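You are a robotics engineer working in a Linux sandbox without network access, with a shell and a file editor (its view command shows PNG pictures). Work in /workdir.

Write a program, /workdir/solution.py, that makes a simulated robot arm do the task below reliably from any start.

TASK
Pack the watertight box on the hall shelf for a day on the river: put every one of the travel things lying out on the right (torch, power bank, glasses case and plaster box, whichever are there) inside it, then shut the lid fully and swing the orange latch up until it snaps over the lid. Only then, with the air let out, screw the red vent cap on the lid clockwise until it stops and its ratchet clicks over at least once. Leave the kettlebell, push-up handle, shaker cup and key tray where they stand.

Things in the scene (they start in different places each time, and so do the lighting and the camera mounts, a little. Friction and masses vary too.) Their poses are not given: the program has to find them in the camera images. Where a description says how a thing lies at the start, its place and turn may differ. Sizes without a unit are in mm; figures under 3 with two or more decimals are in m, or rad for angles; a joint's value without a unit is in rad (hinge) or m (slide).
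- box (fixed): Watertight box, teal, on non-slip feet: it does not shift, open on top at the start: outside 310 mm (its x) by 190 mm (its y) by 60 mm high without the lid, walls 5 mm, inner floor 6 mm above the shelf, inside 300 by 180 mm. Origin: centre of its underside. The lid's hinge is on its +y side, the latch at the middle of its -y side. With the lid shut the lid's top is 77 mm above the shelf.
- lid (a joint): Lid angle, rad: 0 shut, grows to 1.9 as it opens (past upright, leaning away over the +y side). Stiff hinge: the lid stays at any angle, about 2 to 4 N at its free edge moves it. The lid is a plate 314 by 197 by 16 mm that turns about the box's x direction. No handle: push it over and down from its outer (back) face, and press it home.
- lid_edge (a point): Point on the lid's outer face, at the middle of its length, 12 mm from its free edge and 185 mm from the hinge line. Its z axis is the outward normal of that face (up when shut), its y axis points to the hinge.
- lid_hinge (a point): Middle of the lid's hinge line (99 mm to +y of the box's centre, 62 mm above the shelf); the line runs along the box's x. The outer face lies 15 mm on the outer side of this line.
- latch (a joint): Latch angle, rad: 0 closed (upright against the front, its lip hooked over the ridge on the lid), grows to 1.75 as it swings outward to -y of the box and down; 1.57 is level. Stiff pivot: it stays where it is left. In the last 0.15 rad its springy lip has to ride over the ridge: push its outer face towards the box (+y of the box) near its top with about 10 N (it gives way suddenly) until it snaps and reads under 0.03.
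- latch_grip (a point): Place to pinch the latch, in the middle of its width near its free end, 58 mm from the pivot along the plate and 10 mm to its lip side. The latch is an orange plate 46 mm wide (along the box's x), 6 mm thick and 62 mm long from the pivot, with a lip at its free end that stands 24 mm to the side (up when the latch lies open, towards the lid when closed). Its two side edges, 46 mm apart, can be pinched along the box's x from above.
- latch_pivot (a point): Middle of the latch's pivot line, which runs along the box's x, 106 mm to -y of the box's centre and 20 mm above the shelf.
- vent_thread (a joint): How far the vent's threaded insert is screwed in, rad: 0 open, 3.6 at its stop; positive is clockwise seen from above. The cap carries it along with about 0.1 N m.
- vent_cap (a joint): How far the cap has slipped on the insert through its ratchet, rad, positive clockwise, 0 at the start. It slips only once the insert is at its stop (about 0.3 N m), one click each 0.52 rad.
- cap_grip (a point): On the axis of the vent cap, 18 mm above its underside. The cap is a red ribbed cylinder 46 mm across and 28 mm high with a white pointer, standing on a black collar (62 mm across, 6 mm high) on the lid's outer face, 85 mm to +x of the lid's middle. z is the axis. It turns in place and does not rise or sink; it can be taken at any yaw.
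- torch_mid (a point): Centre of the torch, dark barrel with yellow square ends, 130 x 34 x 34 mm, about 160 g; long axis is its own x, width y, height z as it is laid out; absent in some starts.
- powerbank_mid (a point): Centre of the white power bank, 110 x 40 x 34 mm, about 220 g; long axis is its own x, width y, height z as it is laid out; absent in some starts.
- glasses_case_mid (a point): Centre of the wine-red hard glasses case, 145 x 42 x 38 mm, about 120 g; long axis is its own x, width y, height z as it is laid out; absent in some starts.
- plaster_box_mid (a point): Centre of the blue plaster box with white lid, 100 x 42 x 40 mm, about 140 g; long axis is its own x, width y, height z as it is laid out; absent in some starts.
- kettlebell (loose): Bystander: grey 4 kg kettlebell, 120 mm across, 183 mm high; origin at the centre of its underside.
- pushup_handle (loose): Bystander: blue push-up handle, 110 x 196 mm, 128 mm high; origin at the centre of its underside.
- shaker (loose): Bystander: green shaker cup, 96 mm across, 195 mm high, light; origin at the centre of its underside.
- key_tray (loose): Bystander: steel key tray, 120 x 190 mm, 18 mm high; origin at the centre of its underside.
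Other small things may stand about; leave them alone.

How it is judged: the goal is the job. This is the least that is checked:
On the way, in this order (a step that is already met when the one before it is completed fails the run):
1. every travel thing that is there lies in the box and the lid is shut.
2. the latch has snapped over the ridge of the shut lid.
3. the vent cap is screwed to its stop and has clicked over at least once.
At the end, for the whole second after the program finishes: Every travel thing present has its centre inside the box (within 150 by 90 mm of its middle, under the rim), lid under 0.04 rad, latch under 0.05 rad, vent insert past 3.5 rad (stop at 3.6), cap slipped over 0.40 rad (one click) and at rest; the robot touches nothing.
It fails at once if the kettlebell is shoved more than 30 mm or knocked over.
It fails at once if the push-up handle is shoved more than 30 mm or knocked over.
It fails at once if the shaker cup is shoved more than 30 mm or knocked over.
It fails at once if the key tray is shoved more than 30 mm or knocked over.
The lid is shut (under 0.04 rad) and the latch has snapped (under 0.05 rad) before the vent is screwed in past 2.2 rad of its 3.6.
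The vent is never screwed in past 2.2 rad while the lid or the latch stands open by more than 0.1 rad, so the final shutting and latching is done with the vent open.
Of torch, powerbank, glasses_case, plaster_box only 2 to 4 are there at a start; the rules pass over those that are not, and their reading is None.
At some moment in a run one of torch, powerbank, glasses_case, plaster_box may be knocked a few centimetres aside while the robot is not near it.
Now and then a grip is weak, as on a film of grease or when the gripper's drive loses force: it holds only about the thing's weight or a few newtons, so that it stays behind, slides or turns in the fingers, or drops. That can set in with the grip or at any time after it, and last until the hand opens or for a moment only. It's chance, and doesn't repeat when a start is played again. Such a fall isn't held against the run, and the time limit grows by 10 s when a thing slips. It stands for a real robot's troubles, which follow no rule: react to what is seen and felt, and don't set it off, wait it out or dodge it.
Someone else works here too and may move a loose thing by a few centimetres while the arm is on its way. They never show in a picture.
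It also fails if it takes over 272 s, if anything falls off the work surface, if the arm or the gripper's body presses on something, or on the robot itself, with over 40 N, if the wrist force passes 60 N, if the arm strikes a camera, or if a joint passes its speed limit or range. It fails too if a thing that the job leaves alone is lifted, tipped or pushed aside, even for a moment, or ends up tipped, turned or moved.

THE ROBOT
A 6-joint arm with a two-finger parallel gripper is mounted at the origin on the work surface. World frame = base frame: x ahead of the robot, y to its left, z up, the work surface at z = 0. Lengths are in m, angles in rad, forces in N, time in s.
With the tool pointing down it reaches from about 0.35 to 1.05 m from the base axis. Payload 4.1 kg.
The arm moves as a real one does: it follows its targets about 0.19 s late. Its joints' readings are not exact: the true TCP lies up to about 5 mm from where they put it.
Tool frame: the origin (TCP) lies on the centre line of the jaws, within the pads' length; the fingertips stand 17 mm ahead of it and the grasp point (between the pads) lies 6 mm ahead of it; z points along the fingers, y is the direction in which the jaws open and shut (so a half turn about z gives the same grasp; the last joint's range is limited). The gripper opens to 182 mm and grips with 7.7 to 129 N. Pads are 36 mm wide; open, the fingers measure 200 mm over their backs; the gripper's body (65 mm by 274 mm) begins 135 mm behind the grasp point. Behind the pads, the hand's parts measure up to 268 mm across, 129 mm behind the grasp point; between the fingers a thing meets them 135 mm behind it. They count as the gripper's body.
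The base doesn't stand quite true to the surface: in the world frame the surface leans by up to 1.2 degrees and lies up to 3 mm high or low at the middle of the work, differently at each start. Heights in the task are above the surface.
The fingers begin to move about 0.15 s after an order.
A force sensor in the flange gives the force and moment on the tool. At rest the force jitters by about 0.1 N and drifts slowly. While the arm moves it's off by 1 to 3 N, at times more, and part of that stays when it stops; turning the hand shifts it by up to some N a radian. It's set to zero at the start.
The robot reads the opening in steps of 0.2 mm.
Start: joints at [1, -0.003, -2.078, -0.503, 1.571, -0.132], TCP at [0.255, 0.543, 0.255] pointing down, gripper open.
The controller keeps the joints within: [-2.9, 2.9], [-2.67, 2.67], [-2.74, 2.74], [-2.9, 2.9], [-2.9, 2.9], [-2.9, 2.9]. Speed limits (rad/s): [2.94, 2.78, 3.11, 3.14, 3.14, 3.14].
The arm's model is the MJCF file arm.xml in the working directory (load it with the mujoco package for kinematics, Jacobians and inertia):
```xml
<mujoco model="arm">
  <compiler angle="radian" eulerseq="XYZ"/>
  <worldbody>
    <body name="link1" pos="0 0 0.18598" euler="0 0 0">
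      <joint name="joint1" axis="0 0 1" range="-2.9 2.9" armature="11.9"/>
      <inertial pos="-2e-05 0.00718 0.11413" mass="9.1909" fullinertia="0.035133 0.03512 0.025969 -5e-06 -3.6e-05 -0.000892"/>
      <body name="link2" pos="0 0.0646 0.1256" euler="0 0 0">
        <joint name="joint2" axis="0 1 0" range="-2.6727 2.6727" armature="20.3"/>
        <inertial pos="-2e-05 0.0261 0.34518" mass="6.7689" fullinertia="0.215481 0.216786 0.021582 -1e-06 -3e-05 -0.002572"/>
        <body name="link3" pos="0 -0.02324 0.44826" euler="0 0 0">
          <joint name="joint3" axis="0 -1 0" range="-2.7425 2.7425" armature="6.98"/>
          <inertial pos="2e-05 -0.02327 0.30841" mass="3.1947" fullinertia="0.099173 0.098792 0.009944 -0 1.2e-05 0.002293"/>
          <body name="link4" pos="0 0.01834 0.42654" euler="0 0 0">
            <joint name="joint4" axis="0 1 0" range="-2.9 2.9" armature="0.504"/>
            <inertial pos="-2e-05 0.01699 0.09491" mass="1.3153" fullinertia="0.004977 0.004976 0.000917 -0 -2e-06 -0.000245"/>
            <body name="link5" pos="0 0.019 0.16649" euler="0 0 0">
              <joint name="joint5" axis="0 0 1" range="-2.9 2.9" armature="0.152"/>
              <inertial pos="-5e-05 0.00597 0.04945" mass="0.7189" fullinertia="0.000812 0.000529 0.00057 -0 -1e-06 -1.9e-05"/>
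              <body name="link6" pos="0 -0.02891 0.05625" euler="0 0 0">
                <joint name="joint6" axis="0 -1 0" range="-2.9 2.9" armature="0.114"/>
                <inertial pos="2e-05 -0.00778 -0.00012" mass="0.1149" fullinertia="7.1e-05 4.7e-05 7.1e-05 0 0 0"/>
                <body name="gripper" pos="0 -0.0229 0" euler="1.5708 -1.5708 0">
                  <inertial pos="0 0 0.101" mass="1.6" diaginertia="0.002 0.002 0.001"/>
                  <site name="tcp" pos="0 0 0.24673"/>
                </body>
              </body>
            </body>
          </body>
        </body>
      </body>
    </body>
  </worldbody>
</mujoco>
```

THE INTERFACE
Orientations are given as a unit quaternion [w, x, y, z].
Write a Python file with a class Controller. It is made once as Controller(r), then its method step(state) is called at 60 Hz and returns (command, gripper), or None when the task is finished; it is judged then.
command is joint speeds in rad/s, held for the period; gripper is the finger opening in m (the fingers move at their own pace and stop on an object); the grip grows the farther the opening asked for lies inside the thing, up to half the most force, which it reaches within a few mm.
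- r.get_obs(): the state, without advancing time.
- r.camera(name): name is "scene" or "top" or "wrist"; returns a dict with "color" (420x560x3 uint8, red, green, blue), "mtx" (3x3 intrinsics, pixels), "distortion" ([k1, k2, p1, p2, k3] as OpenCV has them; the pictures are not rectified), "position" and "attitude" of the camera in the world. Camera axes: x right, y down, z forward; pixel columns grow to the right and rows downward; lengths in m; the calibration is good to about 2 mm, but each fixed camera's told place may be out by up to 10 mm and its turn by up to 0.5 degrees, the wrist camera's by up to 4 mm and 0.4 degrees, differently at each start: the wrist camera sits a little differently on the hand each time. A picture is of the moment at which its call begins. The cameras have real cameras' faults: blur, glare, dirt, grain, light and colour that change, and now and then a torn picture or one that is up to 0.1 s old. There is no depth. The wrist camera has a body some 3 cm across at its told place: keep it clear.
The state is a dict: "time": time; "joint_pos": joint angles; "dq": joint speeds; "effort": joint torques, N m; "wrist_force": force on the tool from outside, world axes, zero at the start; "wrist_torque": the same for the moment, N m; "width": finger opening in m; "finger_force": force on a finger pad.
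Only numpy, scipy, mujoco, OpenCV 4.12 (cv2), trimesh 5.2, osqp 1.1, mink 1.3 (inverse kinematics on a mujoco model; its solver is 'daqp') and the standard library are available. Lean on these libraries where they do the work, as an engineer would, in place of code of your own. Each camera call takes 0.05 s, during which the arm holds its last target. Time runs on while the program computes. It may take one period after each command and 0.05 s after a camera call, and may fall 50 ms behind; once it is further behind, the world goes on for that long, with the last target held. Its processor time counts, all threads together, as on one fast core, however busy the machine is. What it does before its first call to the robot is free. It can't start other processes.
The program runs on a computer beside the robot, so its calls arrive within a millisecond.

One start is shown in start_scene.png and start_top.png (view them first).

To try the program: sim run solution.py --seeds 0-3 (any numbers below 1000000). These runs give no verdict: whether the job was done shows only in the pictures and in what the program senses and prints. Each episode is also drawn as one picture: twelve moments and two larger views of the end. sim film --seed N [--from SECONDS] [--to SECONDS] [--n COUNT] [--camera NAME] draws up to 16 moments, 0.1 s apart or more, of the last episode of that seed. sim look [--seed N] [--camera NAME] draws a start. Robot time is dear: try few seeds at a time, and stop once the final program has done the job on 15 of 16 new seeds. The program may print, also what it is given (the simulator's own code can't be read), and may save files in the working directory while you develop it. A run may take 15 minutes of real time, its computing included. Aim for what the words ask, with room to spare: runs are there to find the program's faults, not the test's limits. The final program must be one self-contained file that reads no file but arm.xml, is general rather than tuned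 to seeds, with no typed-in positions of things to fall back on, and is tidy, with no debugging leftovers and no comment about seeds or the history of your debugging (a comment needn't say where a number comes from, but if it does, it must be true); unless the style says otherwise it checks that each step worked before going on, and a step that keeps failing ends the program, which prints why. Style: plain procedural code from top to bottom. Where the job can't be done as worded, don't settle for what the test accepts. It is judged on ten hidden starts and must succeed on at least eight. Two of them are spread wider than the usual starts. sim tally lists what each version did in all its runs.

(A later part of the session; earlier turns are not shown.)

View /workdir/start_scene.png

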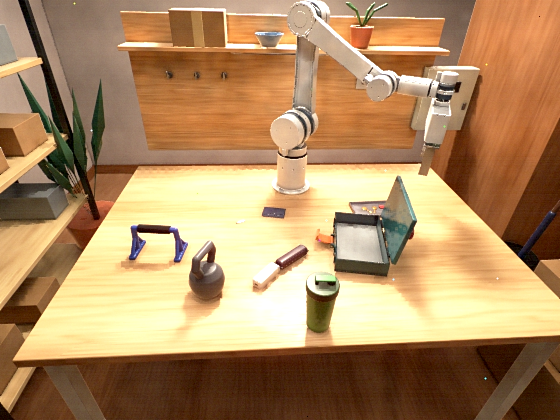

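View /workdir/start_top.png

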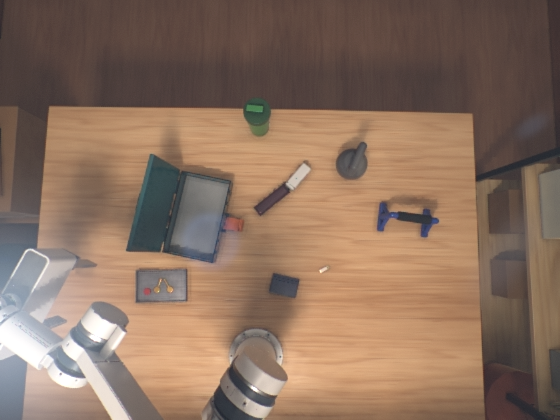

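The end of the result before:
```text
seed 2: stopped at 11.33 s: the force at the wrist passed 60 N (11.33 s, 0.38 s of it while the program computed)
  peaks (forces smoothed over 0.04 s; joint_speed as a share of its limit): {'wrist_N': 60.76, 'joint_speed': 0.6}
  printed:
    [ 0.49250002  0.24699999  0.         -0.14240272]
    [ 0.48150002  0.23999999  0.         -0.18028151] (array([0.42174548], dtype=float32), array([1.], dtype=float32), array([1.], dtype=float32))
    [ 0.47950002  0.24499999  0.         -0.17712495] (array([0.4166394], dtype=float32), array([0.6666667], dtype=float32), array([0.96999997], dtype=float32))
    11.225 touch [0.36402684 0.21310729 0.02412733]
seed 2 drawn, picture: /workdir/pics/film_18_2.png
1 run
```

```bash
cd /workdir; cat > dev/c.py <<'E'
import pickle,numpy as np
from scipy.optimize import least_squares
from scipy import signal
p,l=pickle.load(open('dev/d1/s02.pkl','rb'))
t=np.array([s['time'] for s in l]); q=np.array([s['joint_pos'] for s in l]); qc=[];last=q[0]
for s in l: qc.append(last); last=s.get('qc',last)
qc=np.array(qc); T=np.arange(0,t[-1],.002)
for j in (0,1,2,5):
  u=np.interp(T,t,qc[:,j])-qc[0,j]
  for nm,f,x0 in (('2nd',lambda x:([1],[x[1]**2,2*x[2]*x[1],1]),[.05,.05,1]),('1st',lambda x:([1],[x[1],1]),[.1,.05])):
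    def res(x):
        b,a=signal.bilinear(*f(x),500); y=signal.lfilter(b,a,u); return np.interp(t-x[0],T,y)+qc[0,j]-q[:,j]
    r=least_squares(res,x0); print(j,nm,r.x.round(4),r.fun.std())
E
python dev/c.py
cat > dev/rec.py <<'E'

import pickle as _pk, traceback as _tb
_Base=Controller
class _R:
    def __init__(s,r): s.r=r; s.f=None
    def get_obs(s): return s.r.get_obs()
    def camera(s,n):
        c=s.r.camera(n)
        if s.f is None:
            nm='dev/w/%08d.pkl'%abs(c['position'][0]*1e8); s.f=open(nm,'wb',0); print(nm)
        _pk.dump(dict(c,name=n,t=bot.state['time'],q=bot.state['joint_pos'],width=bot.state['width'],level=bot.level.copy(),origin=bot.origin.copy(),info={k:v for k,v in vars(bot).items() if k in('box','mount','things','bystanders','shift','pose')}),s.f); return c
class Controller:
    def __init__(s,r): s.r=_R(r); s.c=_Base(s.r)
    def step(s,st):
        try: o=s.c.step(st)
        except Exception: print(_tb.format_exc()); o=None
        if s.r.f: _pk.dump(np.r_[st['time'],bot.pose,tcp(),st['wrist_force'],st['wrist_torque'],st['width'],st['finger_force'],bot.opening,st['joint_pos']],s.r.f)
        return o
E
cat > dev/lg.py <<'E'
import pickle,glob,os,sys,numpy as np,cv2
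def read(f=None):
    f=f or max(glob.glob('dev/w/*.pkl'),key=os.path.getmtime); P=[];L=[]
    with open(f,'rb') as h:
        while True:
            try: o=pickle.load(h)
            except Exception: break
            (P if isinstance(o,dict) else L).append(o)
    return P,np.array(L)
def plot(L,t0,t1,out='m.png'):
    L=L[(L[:,0]>=t0)&(L[:,0]<=t1)]; W=1500;H=220; rows=[]
    for nm,Y in (('cmd-meas mm',(L[:,1:4]-L[:,7:10])*1e3),('pos mm',(L[:,7:10]-L[0,7:10])*1e3),('F',L[:,10:13]),('M',L[:,13:16]),('w,ff,cmd',L[:,16:19]*[1e3,1,1e3])):
        im=np.full((H,W,3),255,'u1'); lo,hi=Y.min(),Y.max()+1e-6
        for t in np.arange(np.ceil(t0),t1,1 if t1-t0<40 else 10):
            x=int((t-t0)/(t1-t0)*W); cv2.line(im,(x,0),(x,H),(225,)*3); cv2.putText(im,'%d'%t,(x,H-3),0,.4,(0,0,0))
        y0=int(H-10-(0-lo)/(hi-lo)*(H-20)); cv2.line(im,(0,y0),(W,y0),(200,)*3); cv2.line(im,(0,0),(W,0),(0,)*3)
        for k,c in enumerate(((0,0,255),(0,160,0),(255,0,0))):
            cv2.polylines(im,[np.int32(np.c_[(L[:,0]-t0)/(t1-t0)*W,H-10-(Y[:,k]-lo)/(hi-lo)*(H-20)])],False,c)
        cv2.putText(im,f'{nm} {lo:.2f}..{hi:.2f}',(5,15),0,.5,(0,0,0)); rows.append(im)
    cv2.imwrite(out,np.vstack(rows))
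if __name__=='__main__':
    P,L=read(sys.argv[3] if len(sys.argv)>3 else None); plot(L,float(sys.argv[1]),float(sys.argv[2]))
E
```

```text
0 2nd [0.0507 0.0717 0.9815] 0.0038986777794238455
0 1st [0.0932 0.099 ] 0.0038867121917298703
1 2nd [0.0993 0.0085 5.3325] 0.0027555178940721807
1 1st [0.1002 0.0903] 0.002755521279447381
2 2nd [0.0933 0.0083 6.6518] 0.0037995509212405496
2 1st [0.0939 0.1094] 0.0037995316774185072
5 2nd [0.044  0.0582 1.237 ] 0.0021041532724206456
5 1st [0.0697 0.1185] 0.002108714101935278
```

```bash
cd /workdir; python - <<'E'
s=open('dev/mot.py').read()
a=s.index('def feel'); b=s.index('def look')
s=s[:a]+'''def feel(direction, distance, limit, speed=.004):
    zero=force(); d=np.r_[direction,0,0,0]
    for i in range(int(distance/speed*RATE)):
        yield from command(bot.pose+d*speed/RATE)
        if (zero-force())@direction>limit:
            p=tcp()
            yield from command(bot.pose-d*(.25*speed+.002))
            return p
'''+s[b:]
open('dev/mot.py','w').write(s)
s=open('dev/e1.py').read()
s=s.replace("on_box(x,y,.04,H))","on_box(x,y,.034 if not zs else zs[0]+.005,H))").replace(".035,4)",".025,2.5)").replace("        if x<0 and y<0: yield from wait(.6)\n","")
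s=s.replace("1.95-1.88","1.95-1.89").replace(".03,12)",".03,8)").replace(".065,20,.012)",".065,15,.005)").replace("on_box(0,-.185,.08,H)","on_box(0,-.185,.08,H)); yield from move(on_box(0,-.145,.08,H),.05")
open('dev/e1.py','w').write(s)
E
cat dev/vis.py dev/mot.py dev/e1.py dev/rec.py > dev/x.py; sim run dev/x.py --seeds 2; python dev/lg.py 9 70
```

View /workdir/m.png

```text
seed 2: ran (64.13 s, 0.36 s of it while the program computed)
  peaks (forces smoothed over 0.04 s; joint_speed as a share of its limit): {'wrist_N': 37.19, 'joint_speed': 0.6}; upsets: ['glasses_case knocked at 53.3 s']
  printed:
    dev/w/38050038.pkl
    [ 0.49250002  0.24699999  0.         -0.14240272]
    [ 0.48150002  0.23949999  0.         -0.17712495] (array([0.41159964], dtype=float32), array([1.], dtype=float32), array([1.], dtype=float32))
    [ 0.47950002  0.24499999  0.         -0.17712495] (array([0.4164485], dtype=float32), array([0.6666667], dtype=float32), array([0.96999997], dtype=float32))
    12.1917 touch [0.36410748 0.21267115 0.02416259]
    15.4417 touch [0.58083677 0.17377576 0.02396684]
    18.0917 touch [0.59829559 0.27229501 0.02526168]
    20.9417 touch [0.38170471 0.3112347  0.02543277]
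    23.9583 lid
    32.0583 lid top 0.07687361355905553
    35.7417 pinch
    0.045652 52.50402331352234 [0.23922886 1.81025225 2.25219495]
    abort
    45.275 push
    48.325 latch y -0.1153229620605901
    56.975 cap
    0.045426 59.51309183612466 [ 3.61187678 13.64190201 -5.10043387]
    abort
seed 2 drawn, picture: /workdir/pics/film_19_2.png
1 run
```

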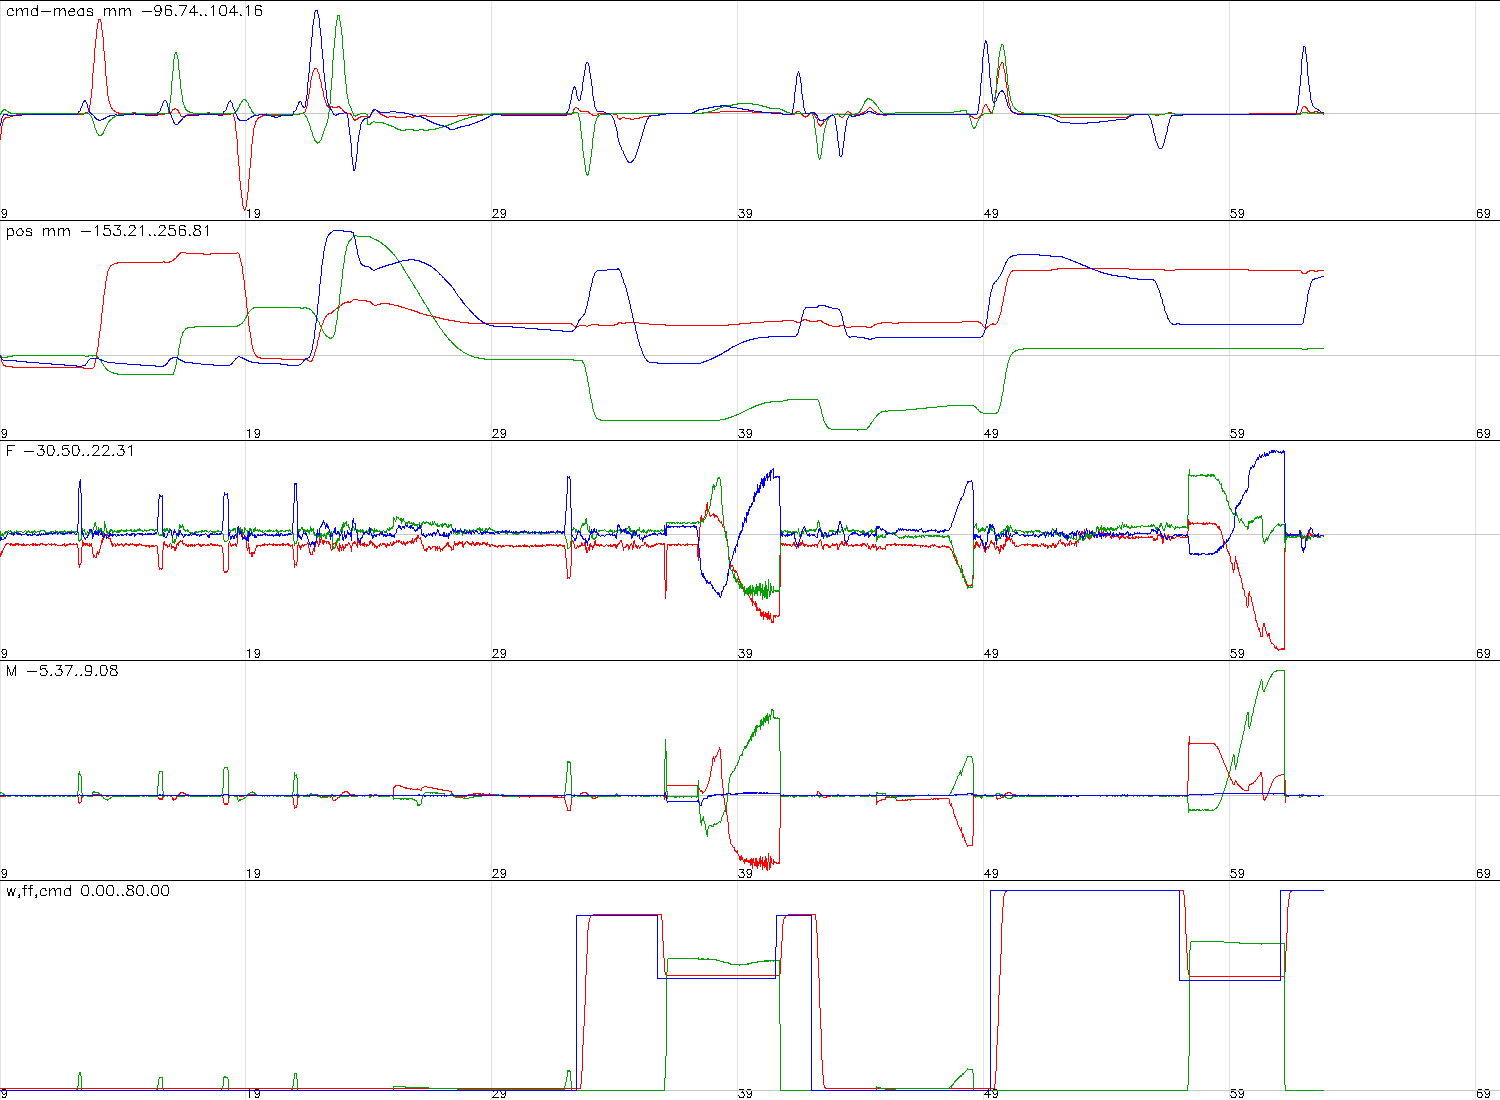

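```bash
cd /workdir; python - <<'E'
import sys; sys.path.insert(0,'dev')
from lg import *
np.set_printoptions(precision=2,suppress=True,linewidth=200)
P,L=read()
def pr(a,b,k=1):
    X=L[(L[:,0]>a)&(L[:,0]<b)][::k]
    for r in X: print('%.2f'%r[0],(r[1:4]-X[0,7:10])*1e3,(r[7:10]-X[0,7:10])*1e3,r[10:13],r[13:16],r[16:19]*[1e3,1,1e3],'%.2f'%r[-1])
    print()
pr(12.1,12.45); pr(35.7,36.4,2); pr(47.3,48.7,3); pr(57.3,61.3,5)
cv2.imwrite('m.png',np.vstack([np.hstack([P[i]['color'][...,::-1] for i in r]) for r in ((6,9,12),(15,18,21))]))
E
```

View /workdir/m.png

View /workdir/pics/film_19_2.png

```text
12.11 [-0.66 -0.24 -1.26] [0. 0. 0.] [-2.6   0.87  0.03] [ 0.03 -0.02  0.  ] [0.45 0.   0.  ] 2.09
12.12 [-0.66 -0.24 -1.33] [ 0.01 -0.01 -0.07] [-2.5   0.7   0.17] [ 0.02 -0.02  0.01] [0.45 0.05 0.  ] 2.09
12.14 [-0.66 -0.24 -1.4 ] [-0.   -0.   -0.14] [-2.69  0.84  0.63] [ 0.01 -0.   -0.01] [0.45 0.34 0.  ] 2.09
12.16 [-0.66 -0.24 -1.46] [ 0.02  0.01 -0.19] [-3.18  0.69  1.81] [-0.04  0.14 -0.  ] [0.45 0.89 0.  ] 2.09
12.18 [-0.66 -0.24  1.54] [ 0.04  0.02 -0.23] [-4.03  0.4   3.61] [-0.1   0.43  0.02] [0.45 1.79 0.  ] 2.09
12.19 [-0.66 -0.24  1.55] [ 0.05  0.01 -0.29] [-5.82 -0.33  6.71] [-0.28  0.89  0.04] [0.45 3.26 0.  ] 2.09
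12.21 [-0.66 -0.24  1.64] [ 0.06  0.03 -0.32] [-7.5  -1.4  10.17] [-0.47  1.44  0.04] [0.45 5.1  0.  ] 2.09
12.22 [-0.66 -0.24  1.86] [ 0.07  0.03 -0.36] [-8.61 -1.91 13.96] [-0.55  1.74  0.05] [0.45 7.08 0.  ] 2.09
12.24 [-0.66 -0.24  2.25] [ 0.04  0.04 -0.38] [-7.86 -1.56 13.84] [-0.5   1.53  0.05] [0.45 6.96 0.  ] 2.09
12.26 [-0.66 -0.24  2.82] [ 0.06  0.06 -0.35] [-8.   -1.67 14.42] [-0.5   1.49  0.04] [0.45 7.05 0.  ] 2.09
12.28 [-0.66 -0.24  3.57] [ 0.04  0.02 -0.37] [-7.98 -1.55 14.17] [-0.47  1.48  0.03] [0.45 7.01 0.  ] 2.09
12.29 [-0.66 -0.24  4.49] [ 0.04  0.02 -0.37] [-7.77 -1.33 13.22] [-0.47  1.47  0.04] [0.45 6.78 0.  ] 2.09
12.31 [-0.66 -0.24  5.55] [ 0.06  0.04 -0.32] [-7.26 -1.21  8.59] [-0.43  1.37  0.03] [0.45 4.47 0.  ] 2.09
12.32 [-0.66 -0.24  6.71] [ 0.07  0.06 -0.24] [-5.02 -0.06  0.35] [-0.13  0.49  0.02] [0.45 0.79 0.  ] 2.09
12.34 [-0.66 -0.24  7.94] [0.31 0.12 0.05] [-1.59  0.83  0.87] [ 0.03 -0.15  0.02] [0.45 0.   0.  ] 2.09
12.36 [-0.66 -0.24  9.2 ] [0.34 0.12 0.27] [-1.99  1.5   0.91] [ 0.06 -0.1   0.01] [0.45 0.   0.  ] 2.09
12.38 [-0.66 -0.24 10.43] [0.19 0.06 0.4 ] [-2.37  1.   -0.04] [ 0.02 -0.07 -0.  ] [0.45 0.   0.  ] 2.09
12.39 [-0.66 -0.24 11.59] [-0.11 -0.03  0.53] [-2.24  1.08  0.18] [ 0.04 -0.07  0.01] [0.45 0.   0.  ] 2.09
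12.41 [-0.66 -0.24 12.65] [-0.53 -0.18  0.69] [-2.93  1.01 -0.57] [ 0.01 -0.01  0.  ] [0.45 0.   0.  ] 2.09
12.43 [-0.66 -0.24 13.57] [-0.97 -0.34  0.93] [-2.71  1.27 -0.87] [ 0.02 -0.01  0.01] [0.45 0.   0.  ] 2.09
12.44 [-0.66 -0.24 14.32] [-1.26 -0.42  1.38] [-2.34  0.71 -0.98] [-0.01 -0.02 -0.  ] [0.45 0.   0.  ] 2.09

35.71 [-1.61  0.15 -1.6 ] [0. 0. 0.] [-2.64  0.9   0.09] [ 0.03 -0.02  0.01] [70.06  0.   70.  ] 1.75
35.74 [-1.61  0.15 -1.6 ] [-0.08  0.04 -0.11] [-2.72  1.09 -0.05] [ 0.02 -0.02 -0.  ] [70.06  0.   44.5 ] 1.75
35.77 [-1.61  0.15 -1.6 ] [-0.21  0.03 -0.24] [-2.37  0.91  0.39] [ 0.01 -0.02 -0.  ] [70.06  0.   44.5 ] 1.75
35.81 [-1.61  0.15 -1.6 ] [-0.28  0.01 -0.37] [-2.48  0.83  0.33] [ 0.   -0.02  0.  ] [70.06  0.   44.5 ] 1.75
35.84 [-1.61  0.15 -1.6 ] [-0.4   0.01 -0.49] [-2.55  1.07  0.13] [ 0.01 -0.03 -0.01] [70.06  0.   44.5 ] 1.75
35.88 [-1.61  0.15 -1.6 ] [-0.46 -0.   -0.58] [-2.51  1.12  0.19] [ 0.   -0.01  0.01] [70.06  0.   44.5 ] 1.75
35.91 [-1.61  0.15 -1.6 ] [-0.57  0.03 -0.7 ] [-2.64  1.22  0.02] [ 0.03 -0.01 -0.01] [69.16  0.   44.5 ] 1.75
35.94 [-1.61  0.15 -1.6 ] [-0.61  0.01 -0.77] [-2.68  1.07 -0.08] [ 0.02 -0.01 -0.02] [64.64  0.   44.5 ] 1.75
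35.98 [-1.61  0.15 -1.6 ] [-0.67 -0.01 -0.84] [-2.67  1.07 -0.04] [ 0.01 -0.03  0.01] [58.08  0.   44.5 ] 1.75
36.01 [-1.61  0.15 -1.6 ] [-0.71  0.01 -0.89] [-2.43  0.99  0.13] [ 0.03 -0.01 -0.  ] [51.53  0.   44.5 ] 1.75
36.04 [-1.61  0.15 -1.6 ] [-0.82 -0.   -0.98] [-7.65  0.26  2.41] [-0.24  1.76  0.15] [47.91  3.44 44.5 ] 1.75
36.08 [-1.61  0.15 -1.6 ] [-1.36 -0.   -1.29] [-16.91   0.55   1.34] [0.   4.08 0.23] [46.33  7.3  44.5 ] 1.75
36.11 [-1.61  0.15 -1.6 ] [-1.77  0.05 -1.51] [-5.9   3.13  2.71] [ 0.66  0.85 -0.27] [45.65 43.8  44.5 ] 1.75
36.14 [-1.61  0.15 -1.6 ] [-1.8   0.05 -1.52] [-2.7   3.1   2.17] [ 0.72 -0.03 -0.41] [45.65 51.97 44.5 ] 1.75
36.17 [-1.61  0.15 -1.6 ] [-1.84  0.06 -1.55] [-2.74  3.09  1.89] [ 0.72 -0.09 -0.46] [45.65 52.46 44.5 ] 1.75
36.21 [-1.61  0.15 -1.6 ] [-1.84  0.08 -1.54] [-2.62  3.15  2.1 ] [ 0.71 -0.1  -0.44] [45.65 52.49 44.5 ] 1.75
36.24 [-1.61  0.15 -1.6 ] [-1.81  0.06 -1.53] [-2.59  3.06  2.04] [ 0.71 -0.09 -0.43] [45.65 52.5  44.5 ] 1.75
36.27 [-1.61  0.15 -1.6 ] [-1.81  0.06 -1.52] [-2.72  3.15  1.88] [ 0.73 -0.08 -0.44] [45.65 52.5  44.5 ] 1.75
36.31 [-1.61  0.15 -1.6 ] [-1.83  0.07 -1.54] [-2.7   3.02  2.06] [ 0.72 -0.09 -0.43] [45.65 52.5  44.5 ] 1.75
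36.34 [-1.61  0.15 -1.6 ] [-1.84  0.06 -1.53] [-2.63  3.09  2.09] [ 0.72 -0.09 -0.44] [45.65 52.5  44.5 ] 1.75
36.38 [-1.61  0.15 -1.6 ] [-1.81  0.05 -1.52] [-2.69  3.13  2.08] [ 0.72 -0.08 -0.44] [45.65 52.51 44.5 ] 1.75

47.31 [-0.46  0.94 -0.56] [0. 0. 0.] [-2.88 -0.24  0.8 ] [-0.23  0.01 -0.  ] [0.45 0.51 0.  ] 1.81
47.36 [-0.41  1.18 -0.56] [0.07 0.23 0.01] [-3.19 -0.73  0.54] [-0.21  0.02  0.  ] [0.45 0.51 0.  ] 1.81
47.41 [-0.37  1.43 -0.56] [ 0.08  0.47 -0.01] [-3.21 -0.86  0.9 ] [-0.22  0.02  0.02] [0.45 0.51 0.  ] 1.81
47.46 [-0.32  1.68 -0.56] [ 0.14  0.73 -0.01] [-3.07 -0.55  1.21] [-0.22  0.01  0.  ] [0.45 0.5  0.  ] 1.81
47.51 [-0.28  1.92 -0.56] [ 0.18  0.96 -0.01] [-3.35 -0.42  1.  ] [-0.22  0.01  0.  ] [0.45 0.49 0.  ] 1.82
47.56 [-0.24  2.17 -0.56] [ 0.2   1.22 -0.  ] [-3.09 -0.46  1.15] [-0.23  0.03  0.02] [0.45 0.49 0.  ] 1.82
47.61 [-0.19  2.42 -0.56] [0.26 1.47 0.  ] [-3.33 -0.46  1.21] [-0.27  0.04  0.01] [0.45 0.63 0.  ] 1.82
47.66 [-0.15  2.66 -0.56] [0.33 1.6  0.02] [-3.88 -2.    1.85] [-0.68  0.22  0.02] [0.45 1.47 0.  ] 1.82
47.71 [-0.1   2.91 -0.56] [0.38 1.58 0.  ] [-4.24 -2.45  2.66] [-0.74  0.37  0.02] [0.45 1.64 0.  ] 1.82
47.76 [-0.06  3.15 -0.56] [ 0.41  1.64 -0.01] [-5.35 -3.62  3.57] [-1.03  0.52  0.04] [0.45 2.27 0.  ] 1.82
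47.81 [-0.02  3.4  -0.56] [ 0.44  1.69 -0.02] [-5.92 -5.09  4.54] [-1.36  0.76  0.06] [0.45 2.99 0.  ] 1.82
47.86 [ 0.03  3.65 -0.56] [ 0.48  1.74 -0.03] [-6.73 -5.63  5.44] [-1.6   0.94  0.04] [0.45 3.54 0.  ] 1.82
47.91 [ 0.07  3.89 -0.56] [ 0.5   1.78 -0.05] [-7.41 -6.55  6.35] [-1.82  1.15  0.04] [0.45 4.06 0.  ] 1.82
47.96 [ 0.12  4.14 -0.56] [ 0.58  1.8  -0.02] [-7.97 -7.58  7.11] [-2.07  1.35  0.06] [0.45 4.58 0.  ] 1.82
48.01 [ 0.16  4.38 -0.56] [ 0.56  1.82 -0.06] [-8.79 -8.55  8.19] [-2.3   1.56  0.07] [0.45 5.11 0.  ] 1.82
48.06 [ 0.2   4.63 -0.56] [ 0.62  1.84 -0.05] [-9.74 -9.51  9.37] [-2.52  1.79  0.07] [0.45 5.64 0.  ] 1.82
48.11 [ 0.25  4.88 -0.56] [ 0.68  2.01 -0.03] [-8.61 -9.58  9.43] [-2.53  1.56  0.07] [0.45 5.58 0.  ] 1.82
48.16 [ 0.29  5.12 -0.56] [ 0.76  2.05 -0.02] [-10.25 -10.88  10.01] [-2.8   1.97  0.08] [0.45 6.21 0.  ] 1.82
48.21 [ 0.34  5.37 -0.56] [ 0.83  2.09 -0.01] [-11.14 -11.48  11.05] [-3.05  2.16  0.09] [0.45 6.82 0.  ] 1.82
48.26 [ 0.38  5.61 -0.56] [ 0.85  2.12 -0.02] [-11.87 -12.49  12.11] [-3.27  2.38  0.12] [0.45 7.37 0.  ] 1.82
48.31 [-0.16  2.58 -0.56] [ 0.9   2.15 -0.01] [-12.76 -13.42  12.99] [-3.54  2.65  0.11] [0.45 7.94 0.  ] 1.82
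48.36 [-0.22  2.24 -0.56] [ 0.91  2.15 -0.03] [-13.49 -14.16  14.09] [-3.7   2.84  0.13] [0.45 8.41 0.  ] 1.82
48.41 [-0.55  0.43 -0.56] [ 0.91  2.13 -0.03] [-13.48 -13.91  13.96] [-3.62  2.8   0.15] [0.45 8.18 0.  ] 1.82
48.46 [-1.16 -2.97 -0.56] [ 0.91  2.14 -0.04] [-13.39 -13.75  14.08] [-3.61  2.82  0.14] [0.45 8.19 0.  ] 1.82
48.51 [-1.91 -7.16 -0.56] [ 0.89  2.12 -0.06] [-13.45 -13.99  14.1 ] [-3.63  2.8   0.12] [0.45 8.19 0.  ] 1.82
48.56 [ -2.58 -10.94  -0.56] [ 0.93  2.11 -0.03] [-12.69 -12.46  13.55] [-3.39  2.58  0.1 ] [0.45 7.83 0.  ] 1.82
48.61 [ -3.01 -13.32  -0.56] [ 1.1   1.47 -0.07] [-3.57  1.98 -1.33] [0.08 0.16 0.02] [0.45 0.23 0.  ] 1.82
48.66 [ -3.14 -14.06  -0.56] [ 1.69 -0.52  0.13] [-3.51  2.34 -1.3 ] [ 0.09  0.01 -0.  ] [0.45 0.   0.  ] 1.81

57.31 [-0.59 -0.38 -0.82] [0. 0. 0.] [-0.68  1.92 -0.17] [-0.   -0.    0.01] [48.59  0.   44.  ] -2.50
57.39 [-0.59 -0.38 -0.82] [0.3  0.55 0.29] [ 2.81 15.56 -5.  ] [ 3.72 -0.99  0.09] [45.43 54.17 44.  ] -2.50
57.48 [-0.59 -0.38 -0.82] [0.28 0.55 0.27] [ 2.84 15.53 -5.04] [ 3.75 -1.04  0.07] [45.43 59.49 44.  ] -2.50
57.56 [-0.59 -0.38 -0.82] [0.3  0.57 0.3 ] [ 2.91 15.49 -5.11] [ 3.73 -1.05  0.07] [45.43 59.51 44.  ] -2.50
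57.64 [-0.59 -0.38 -0.82] [0.29 0.55 0.29] [ 2.84 15.58 -5.09] [ 3.75 -1.04  0.08] [45.43 59.51 44.  ] -2.50
57.73 [-0.59 -0.38 -0.82] [0.28 0.54 0.26] [ 2.91 15.69 -4.96] [ 3.74 -1.04  0.08] [45.43 59.51 44.  ] -2.50
57.81 [-0.59 -0.38 -0.82] [0.28 0.55 0.28] [ 2.93 15.51 -5.19] [ 3.74 -1.04  0.07] [45.43 59.51 44.  ] -2.50
57.89 [-0.59 -0.38 -0.82] [0.28 0.56 0.28] [ 2.8  15.8  -5.07] [ 3.75 -1.04  0.08] [45.43 59.51 44.  ] -2.50
57.98 [-0.59 -0.38 -0.82] [0.29 0.52 0.27] [ 2.73 15.58 -5.08] [ 3.74 -1.03  0.08] [45.43 59.51 44.  ] -2.50
58.06 [-0.59 -0.38 -0.82] [0.28 0.54 0.28] [ 3.08 15.62 -5.22] [ 3.75 -1.04  0.08] [45.43 59.51 44.  ] -2.50
58.14 [-0.59 -0.38 -0.82] [0.28 0.53 0.26] [ 2.91 15.77 -5.11] [ 3.74 -1.04  0.08] [45.43 59.51 44.  ] -2.50
58.23 [-0.59 -0.38 -0.82] [0.28 0.55 0.27] [ 2.81 15.39 -5.12] [ 3.75 -1.05  0.08] [45.43 59.51 44.  ] -2.50
58.31 [-0.59 -0.38 -0.82] [0.29 0.55 0.3 ] [ 2.83 15.72 -5.2 ] [ 3.75 -1.03  0.06] [45.43 59.51 44.  ] -2.50
58.39 [-0.59 -0.38 -0.82] [0.29 0.54 0.28] [ 2.64 15.51 -4.65] [ 3.71 -1.    0.14] [45.43 59.5  44.  ] -2.50
58.48 [-0.59 -0.38 -0.82] [0.28 0.54 0.27] [ 2.31 14.48 -4.67] [ 3.57 -0.88  0.15] [45.43 59.47 44.  ] -2.47
58.56 [-0.59 -0.38 -0.82] [0.31 0.5  0.28] [ 1.67 14.19 -4.09] [ 3.3  -0.68  0.14] [45.43 59.4  44.  ] -2.43
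58.64 [-0.59 -0.38 -0.82] [0.24 0.52 0.22] [ 1.32 13.28 -3.3 ] [ 2.99 -0.35  0.15] [45.43 59.33 44.  ] -2.38
58.73 [-0.59 -0.38 -0.82] [0.24 0.46 0.23] [-0.78 11.39 -3.01] [2.63 0.06 0.16] [45.43 59.26 44.  ] -2.32
58.81 [-0.59 -0.38 -0.82] [0.27 0.44 0.24] [-2.56 10.72 -1.86] [2.25 0.48 0.13] [45.43 59.18 44.  ] -2.25
58.89 [-0.59 -0.38 -0.82] [0.25 0.43 0.23] [-3.64  9.04 -1.44] [1.88 0.96 0.15] [45.43 59.09 44.  ] -2.19
58.98 [-0.59 -0.38 -0.82] [0.22 0.38 0.19] [-5.01  8.18 -1.51] [1.54 1.51 0.13] [45.43 59.01 44.  ] -2.12
59.06 [-0.59 -0.38 -0.82] [0.2  0.37 0.17] [-6.56  6.83  0.1 ] [1.2  2.08 0.14] [45.43 58.96 44.  ] -2.05
59.14 [-0.59 -0.38 -0.82] [0.2  0.34 0.2 ] [-9.14  5.48  1.18] [0.92 2.69 0.14] [45.43 58.88 44.  ] -1.99
59.23 [-0.59 -0.38 -0.82] [0.06 0.32 0.08] [-6.58  5.06  5.45] [1.05 2.04 0.14] [45.43 59.05 44.  ] -1.92
59.31 [-0.59 -0.38 -0.82] [0.01 0.29 0.06] [-7.54  5.1   7.61] [0.91 2.41 0.14] [45.43 58.9  44.  ] -1.85
59.39 [-0.59 -0.38 -0.82] [-0.01  0.28  0.02] [-10.14   3.54   8.33] [0.72 3.08 0.14] [45.43 58.82 44.  ] -1.79
59.48 [-0.59 -0.38 -0.82] [-0.05  0.27 -0.  ] [-11.68   4.25   8.92] [0.56 3.76 0.16] [45.43 58.75 44.  ] -1.72
59.56 [-0.59 -0.38 -0.82] [-0.06  0.28  0.01] [-14.35   3.19  10.43] [0.44 4.44 0.14] [45.43 58.69 44.  ] -1.65
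59.64 [-0.59 -0.38 -0.82] [-0.09  0.29 -0.03] [-16.34   2.13  11.35] [0.38 5.13 0.15] [45.43 58.61 44.  ] -1.59
59.73 [-0.59 -0.38 -0.82] [-0.13  0.31 -0.06] [-18.99   2.02  11.54] [0.35 5.86 0.14] [45.43 58.55 44.  ] -1.52
59.81 [-0.59 -0.38 -0.82] [-0.28  0.29 -0.13] [-15.09   3.31  15.89] [0.76 4.89 0.15] [45.43 58.77 44.  ] -1.45
59.89 [-0.59 -0.38 -0.82] [-0.29  0.29 -0.15] [-17.28   3.29  17.62] [0.84 5.53 0.15] [45.43 58.58 44.  ] -1.39
59.98 [-0.59 -0.38 -0.82] [-0.36  0.32 -0.2 ] [-19.1    3.47  17.79] [0.92 6.15 0.16] [45.43 58.54 44.  ] -1.32
60.06 [-0.59 -0.38 -0.82] [-0.35  0.34 -0.18] [-21.91   4.41  18.9 ] [1.07 6.8  0.16] [45.43 58.49 44.  ] -1.25
60.14 [-0.59 -0.38 -0.82] [-0.4   0.34 -0.23] [-23.97   4.6   20.29] [1.26 7.37 0.17] [45.43 58.45 44.  ] -1.19
60.23 [-0.59 -0.38 -0.82] [-0.43  0.38 -0.23] [-25.32   4.59  20.51] [1.48 7.93 0.17] [45.43 58.42 44.  ] -1.12
60.31 [-0.59 -0.38 -0.82] [-0.46  0.43 -0.23] [-26.87   4.64  20.35] [1.64 8.36 0.17] [45.43 58.43 44.  ] -1.05
60.39 [-0.59 -0.38 -0.82] [-0.57  0.68 -0.23] [-23.53  -1.74  20.66] [-0.26  7.53  0.14] [45.43 58.56 44.  ] -0.99
60.48 [-0.59 -0.38 -0.82] [-0.58  0.74 -0.22] [-25.25  -1.85  20.61] [-0.17  7.81  0.15] [45.43 58.47 44.  ] -0.92
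60.56 [-0.59 -0.38 -0.82] [-0.63  0.78 -0.24] [-26.38  -1.    21.41] [0.16 8.17 0.15] [45.43 58.45 44.  ] -0.85
60.64 [-0.59 -0.38 -0.82] [-0.63  0.81 -0.24] [-27.1    0.01  21.97] [0.51 8.49 0.13] [45.43 58.44 44.  ] -0.79
60.73 [-0.59 -0.38 -0.82] [-0.67  0.85 -0.24] [-28.47   1.13  21.59] [0.87 8.75 0.14] [45.43 58.43 44.  ] -0.72
60.81 [-0.59 -0.38 -0.82] [-0.67  0.88 -0.26] [-29.06   1.31  22.1 ] [1.17 8.92 0.13] [45.43 58.43 44.  ] -0.67
60.89 [-0.59 -0.38 -0.82] [-0.69  0.9  -0.26] [-29.68   2.5   22.1 ] [1.35 9.   0.13] [45.43 58.44 44.  ] -0.64
60.98 [-0.59 -0.38 -0.82] [-0.7   0.91 -0.26] [-30.5    2.46  21.82] [1.43 9.05 0.14] [45.43 58.44 44.  ] -0.63
61.06 [-0.59 -0.38 -0.82] [-0.67  0.89 -0.25] [-30.36   2.48  21.68] [1.48 9.05 0.13] [45.43 58.44 44.  ] -0.62
61.14 [-0.59 -0.38 -0.82] [-0.68  0.88 -0.26] [-30.17   2.58  21.77] [1.52 9.08 0.14] [45.43 58.44 80.  ] -0.62
61.23 [-0.59 -0.38 -0.82] [-0.68  0.92 -0.26] [-30.44   2.72  21.88] [1.52 9.06 0.13] [45.43 58.44 80.  ] -0.61
```

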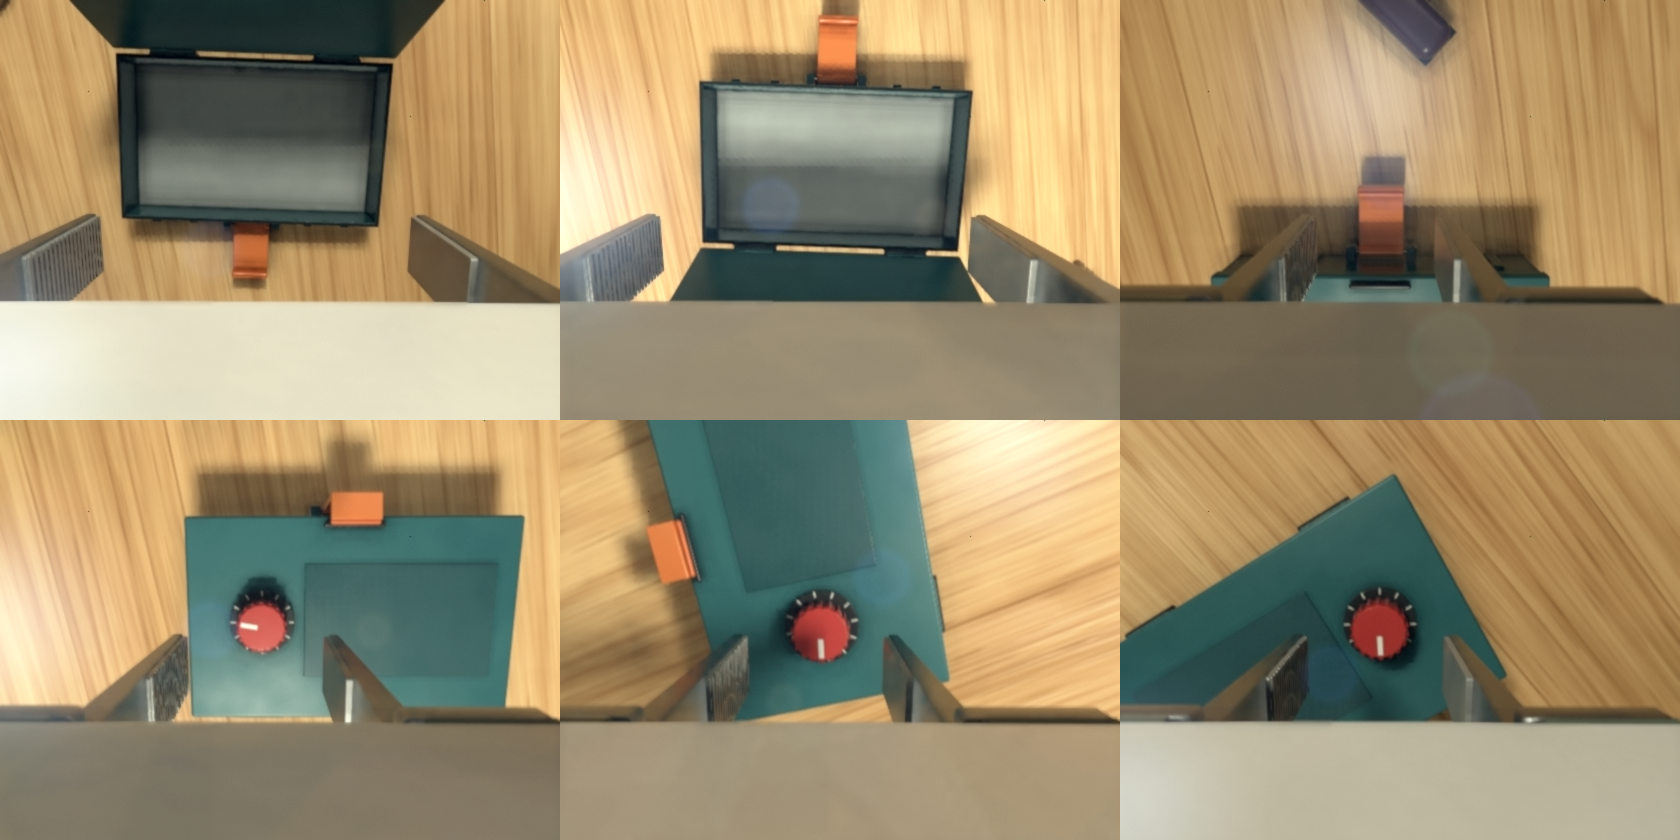

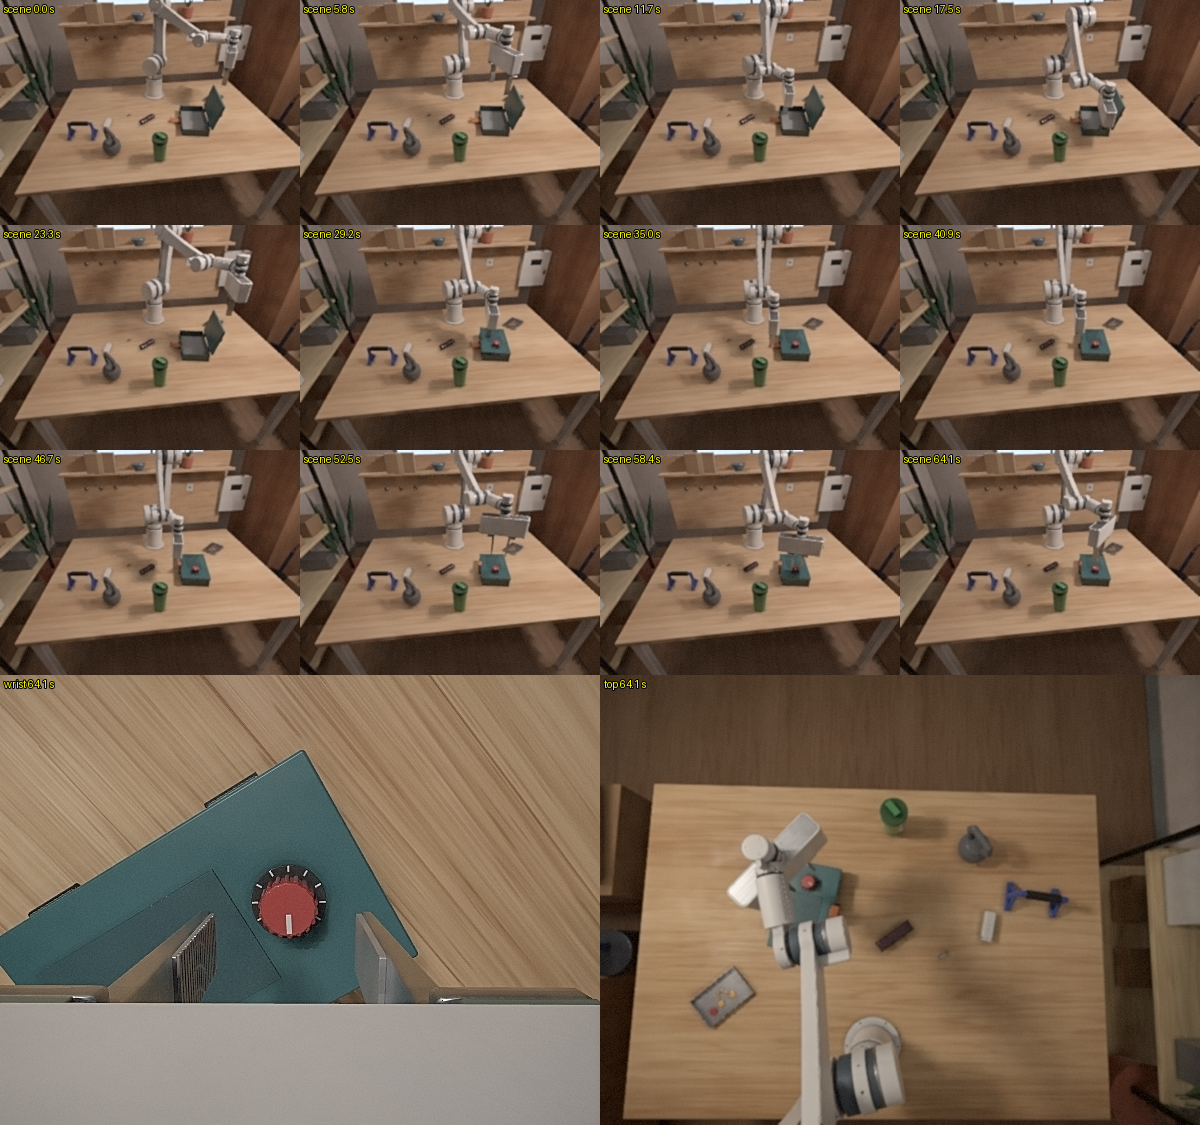

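```bash
cd /workdir; cat > dev/t2.py <<'E'
import sys; sys.path.insert(0,'dev')
from t1 import *
def lidm(a):
    pt=lambda r,t:(.099-r*np.cos(a)+t*np.sin(a),.062+r*np.sin(a)+t*np.cos(a))
    y,z=pt(.197,.015)
    return make_model([side((.157,y),(-.157,y),z,z,TEALER,10)],[patch('teal',(0,),(y-.01,),z)],1)
for f in sorted(glob.glob('dev/d1/s*.pkl')):
    V=load(f); b=search(V[:1],MODELS['box'],np.array([.55,.15,0]),(.35,.4),.014)
    A=np.arange(1.5,2.1,.01); out=[]
    for v in (V[0],V[2]):
        bb=refine([v],MODELS['box'],b,(.008,.004,.002,.001))
        e=[evidence(v,lidm(a),np.float32([bb]),.003)[0][0] for a in A]; out+=[bb.round(3),round(A[np.argmax(e)],2),round(float(max(e)),2)]
    print(f,*out)
E
python dev/t2.py
```

```text
dev/d1/s00.pkl [0.469 0.267 0.    0.204] 1.85 0.52 [0.458 0.245 0.    0.217] 1.5 0.0
dev/d1/s01.pkl [0.564 0.071 0.    6.361] 1.81 0.54 [0.56  0.067 0.    6.393] 1.79 0.51
dev/d1/s02.pkl [ 0.492  0.246  0.    -0.161] 1.71 0.49 [ 0.476  0.242  0.    -0.167] 1.5 0.03
dev/d1/s05.pkl [0.473 0.118 0.    6.106] 1.82 0.47 [0.487 0.129 0.    6.005] 1.81 0.27
dev/d1/s06.pkl [0.533 0.123 0.    6.247] 1.85 0.61 [0.536 0.132 0.    6.191] 1.85 0.36
dev/d1/s07.pkl [0.507 0.183 0.    0.056] 1.67 0.59 [0.501 0.188 0.    0.037] 1.68 0.22
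dev/d1/s08.pkl [0.49  0.052 0.    6.277] 1.77 0.54 [0.481 0.067 0.    6.213] 1.75 0.34
dev/d1/s09.pkl [0.53  0.076 0.    6.412] 1.58 0.39 [0.524 0.048 0.    6.399] 1.72 0.32
dev/d1/s10.pkl [0.506 0.107 0.    6.16 ] 1.81 0.56 [0.501 0.111 0.    6.172] 1.81 0.21
dev/d1/s11.pkl [0.476 0.05  0.    0.   ] 1.81 0.45 [ 0.48   0.053  0.    -0.013] 1.79 0.36
dev/d1/s12.pkl [0.487 0.239 0.    6.143] 1.73 0.54 [0.483 0.238 0.    6.124] 1.52 0.01
dev/d1/s13.pkl [0.517 0.193 0.    6.184] 1.63 0.36 [0.508 0.184 0.    6.178] 1.62 0.29
dev/d1/s14.pkl [0.555 0.154 0.    0.164] 1.76 0.53 [0.553 0.144 0.    0.157] 1.77 0.31
dev/d1/s15.pkl [0.576 0.088 0.    6.119] 1.71 0.53 [0.571 0.094 0.    6.106] 1.69 0.58
```

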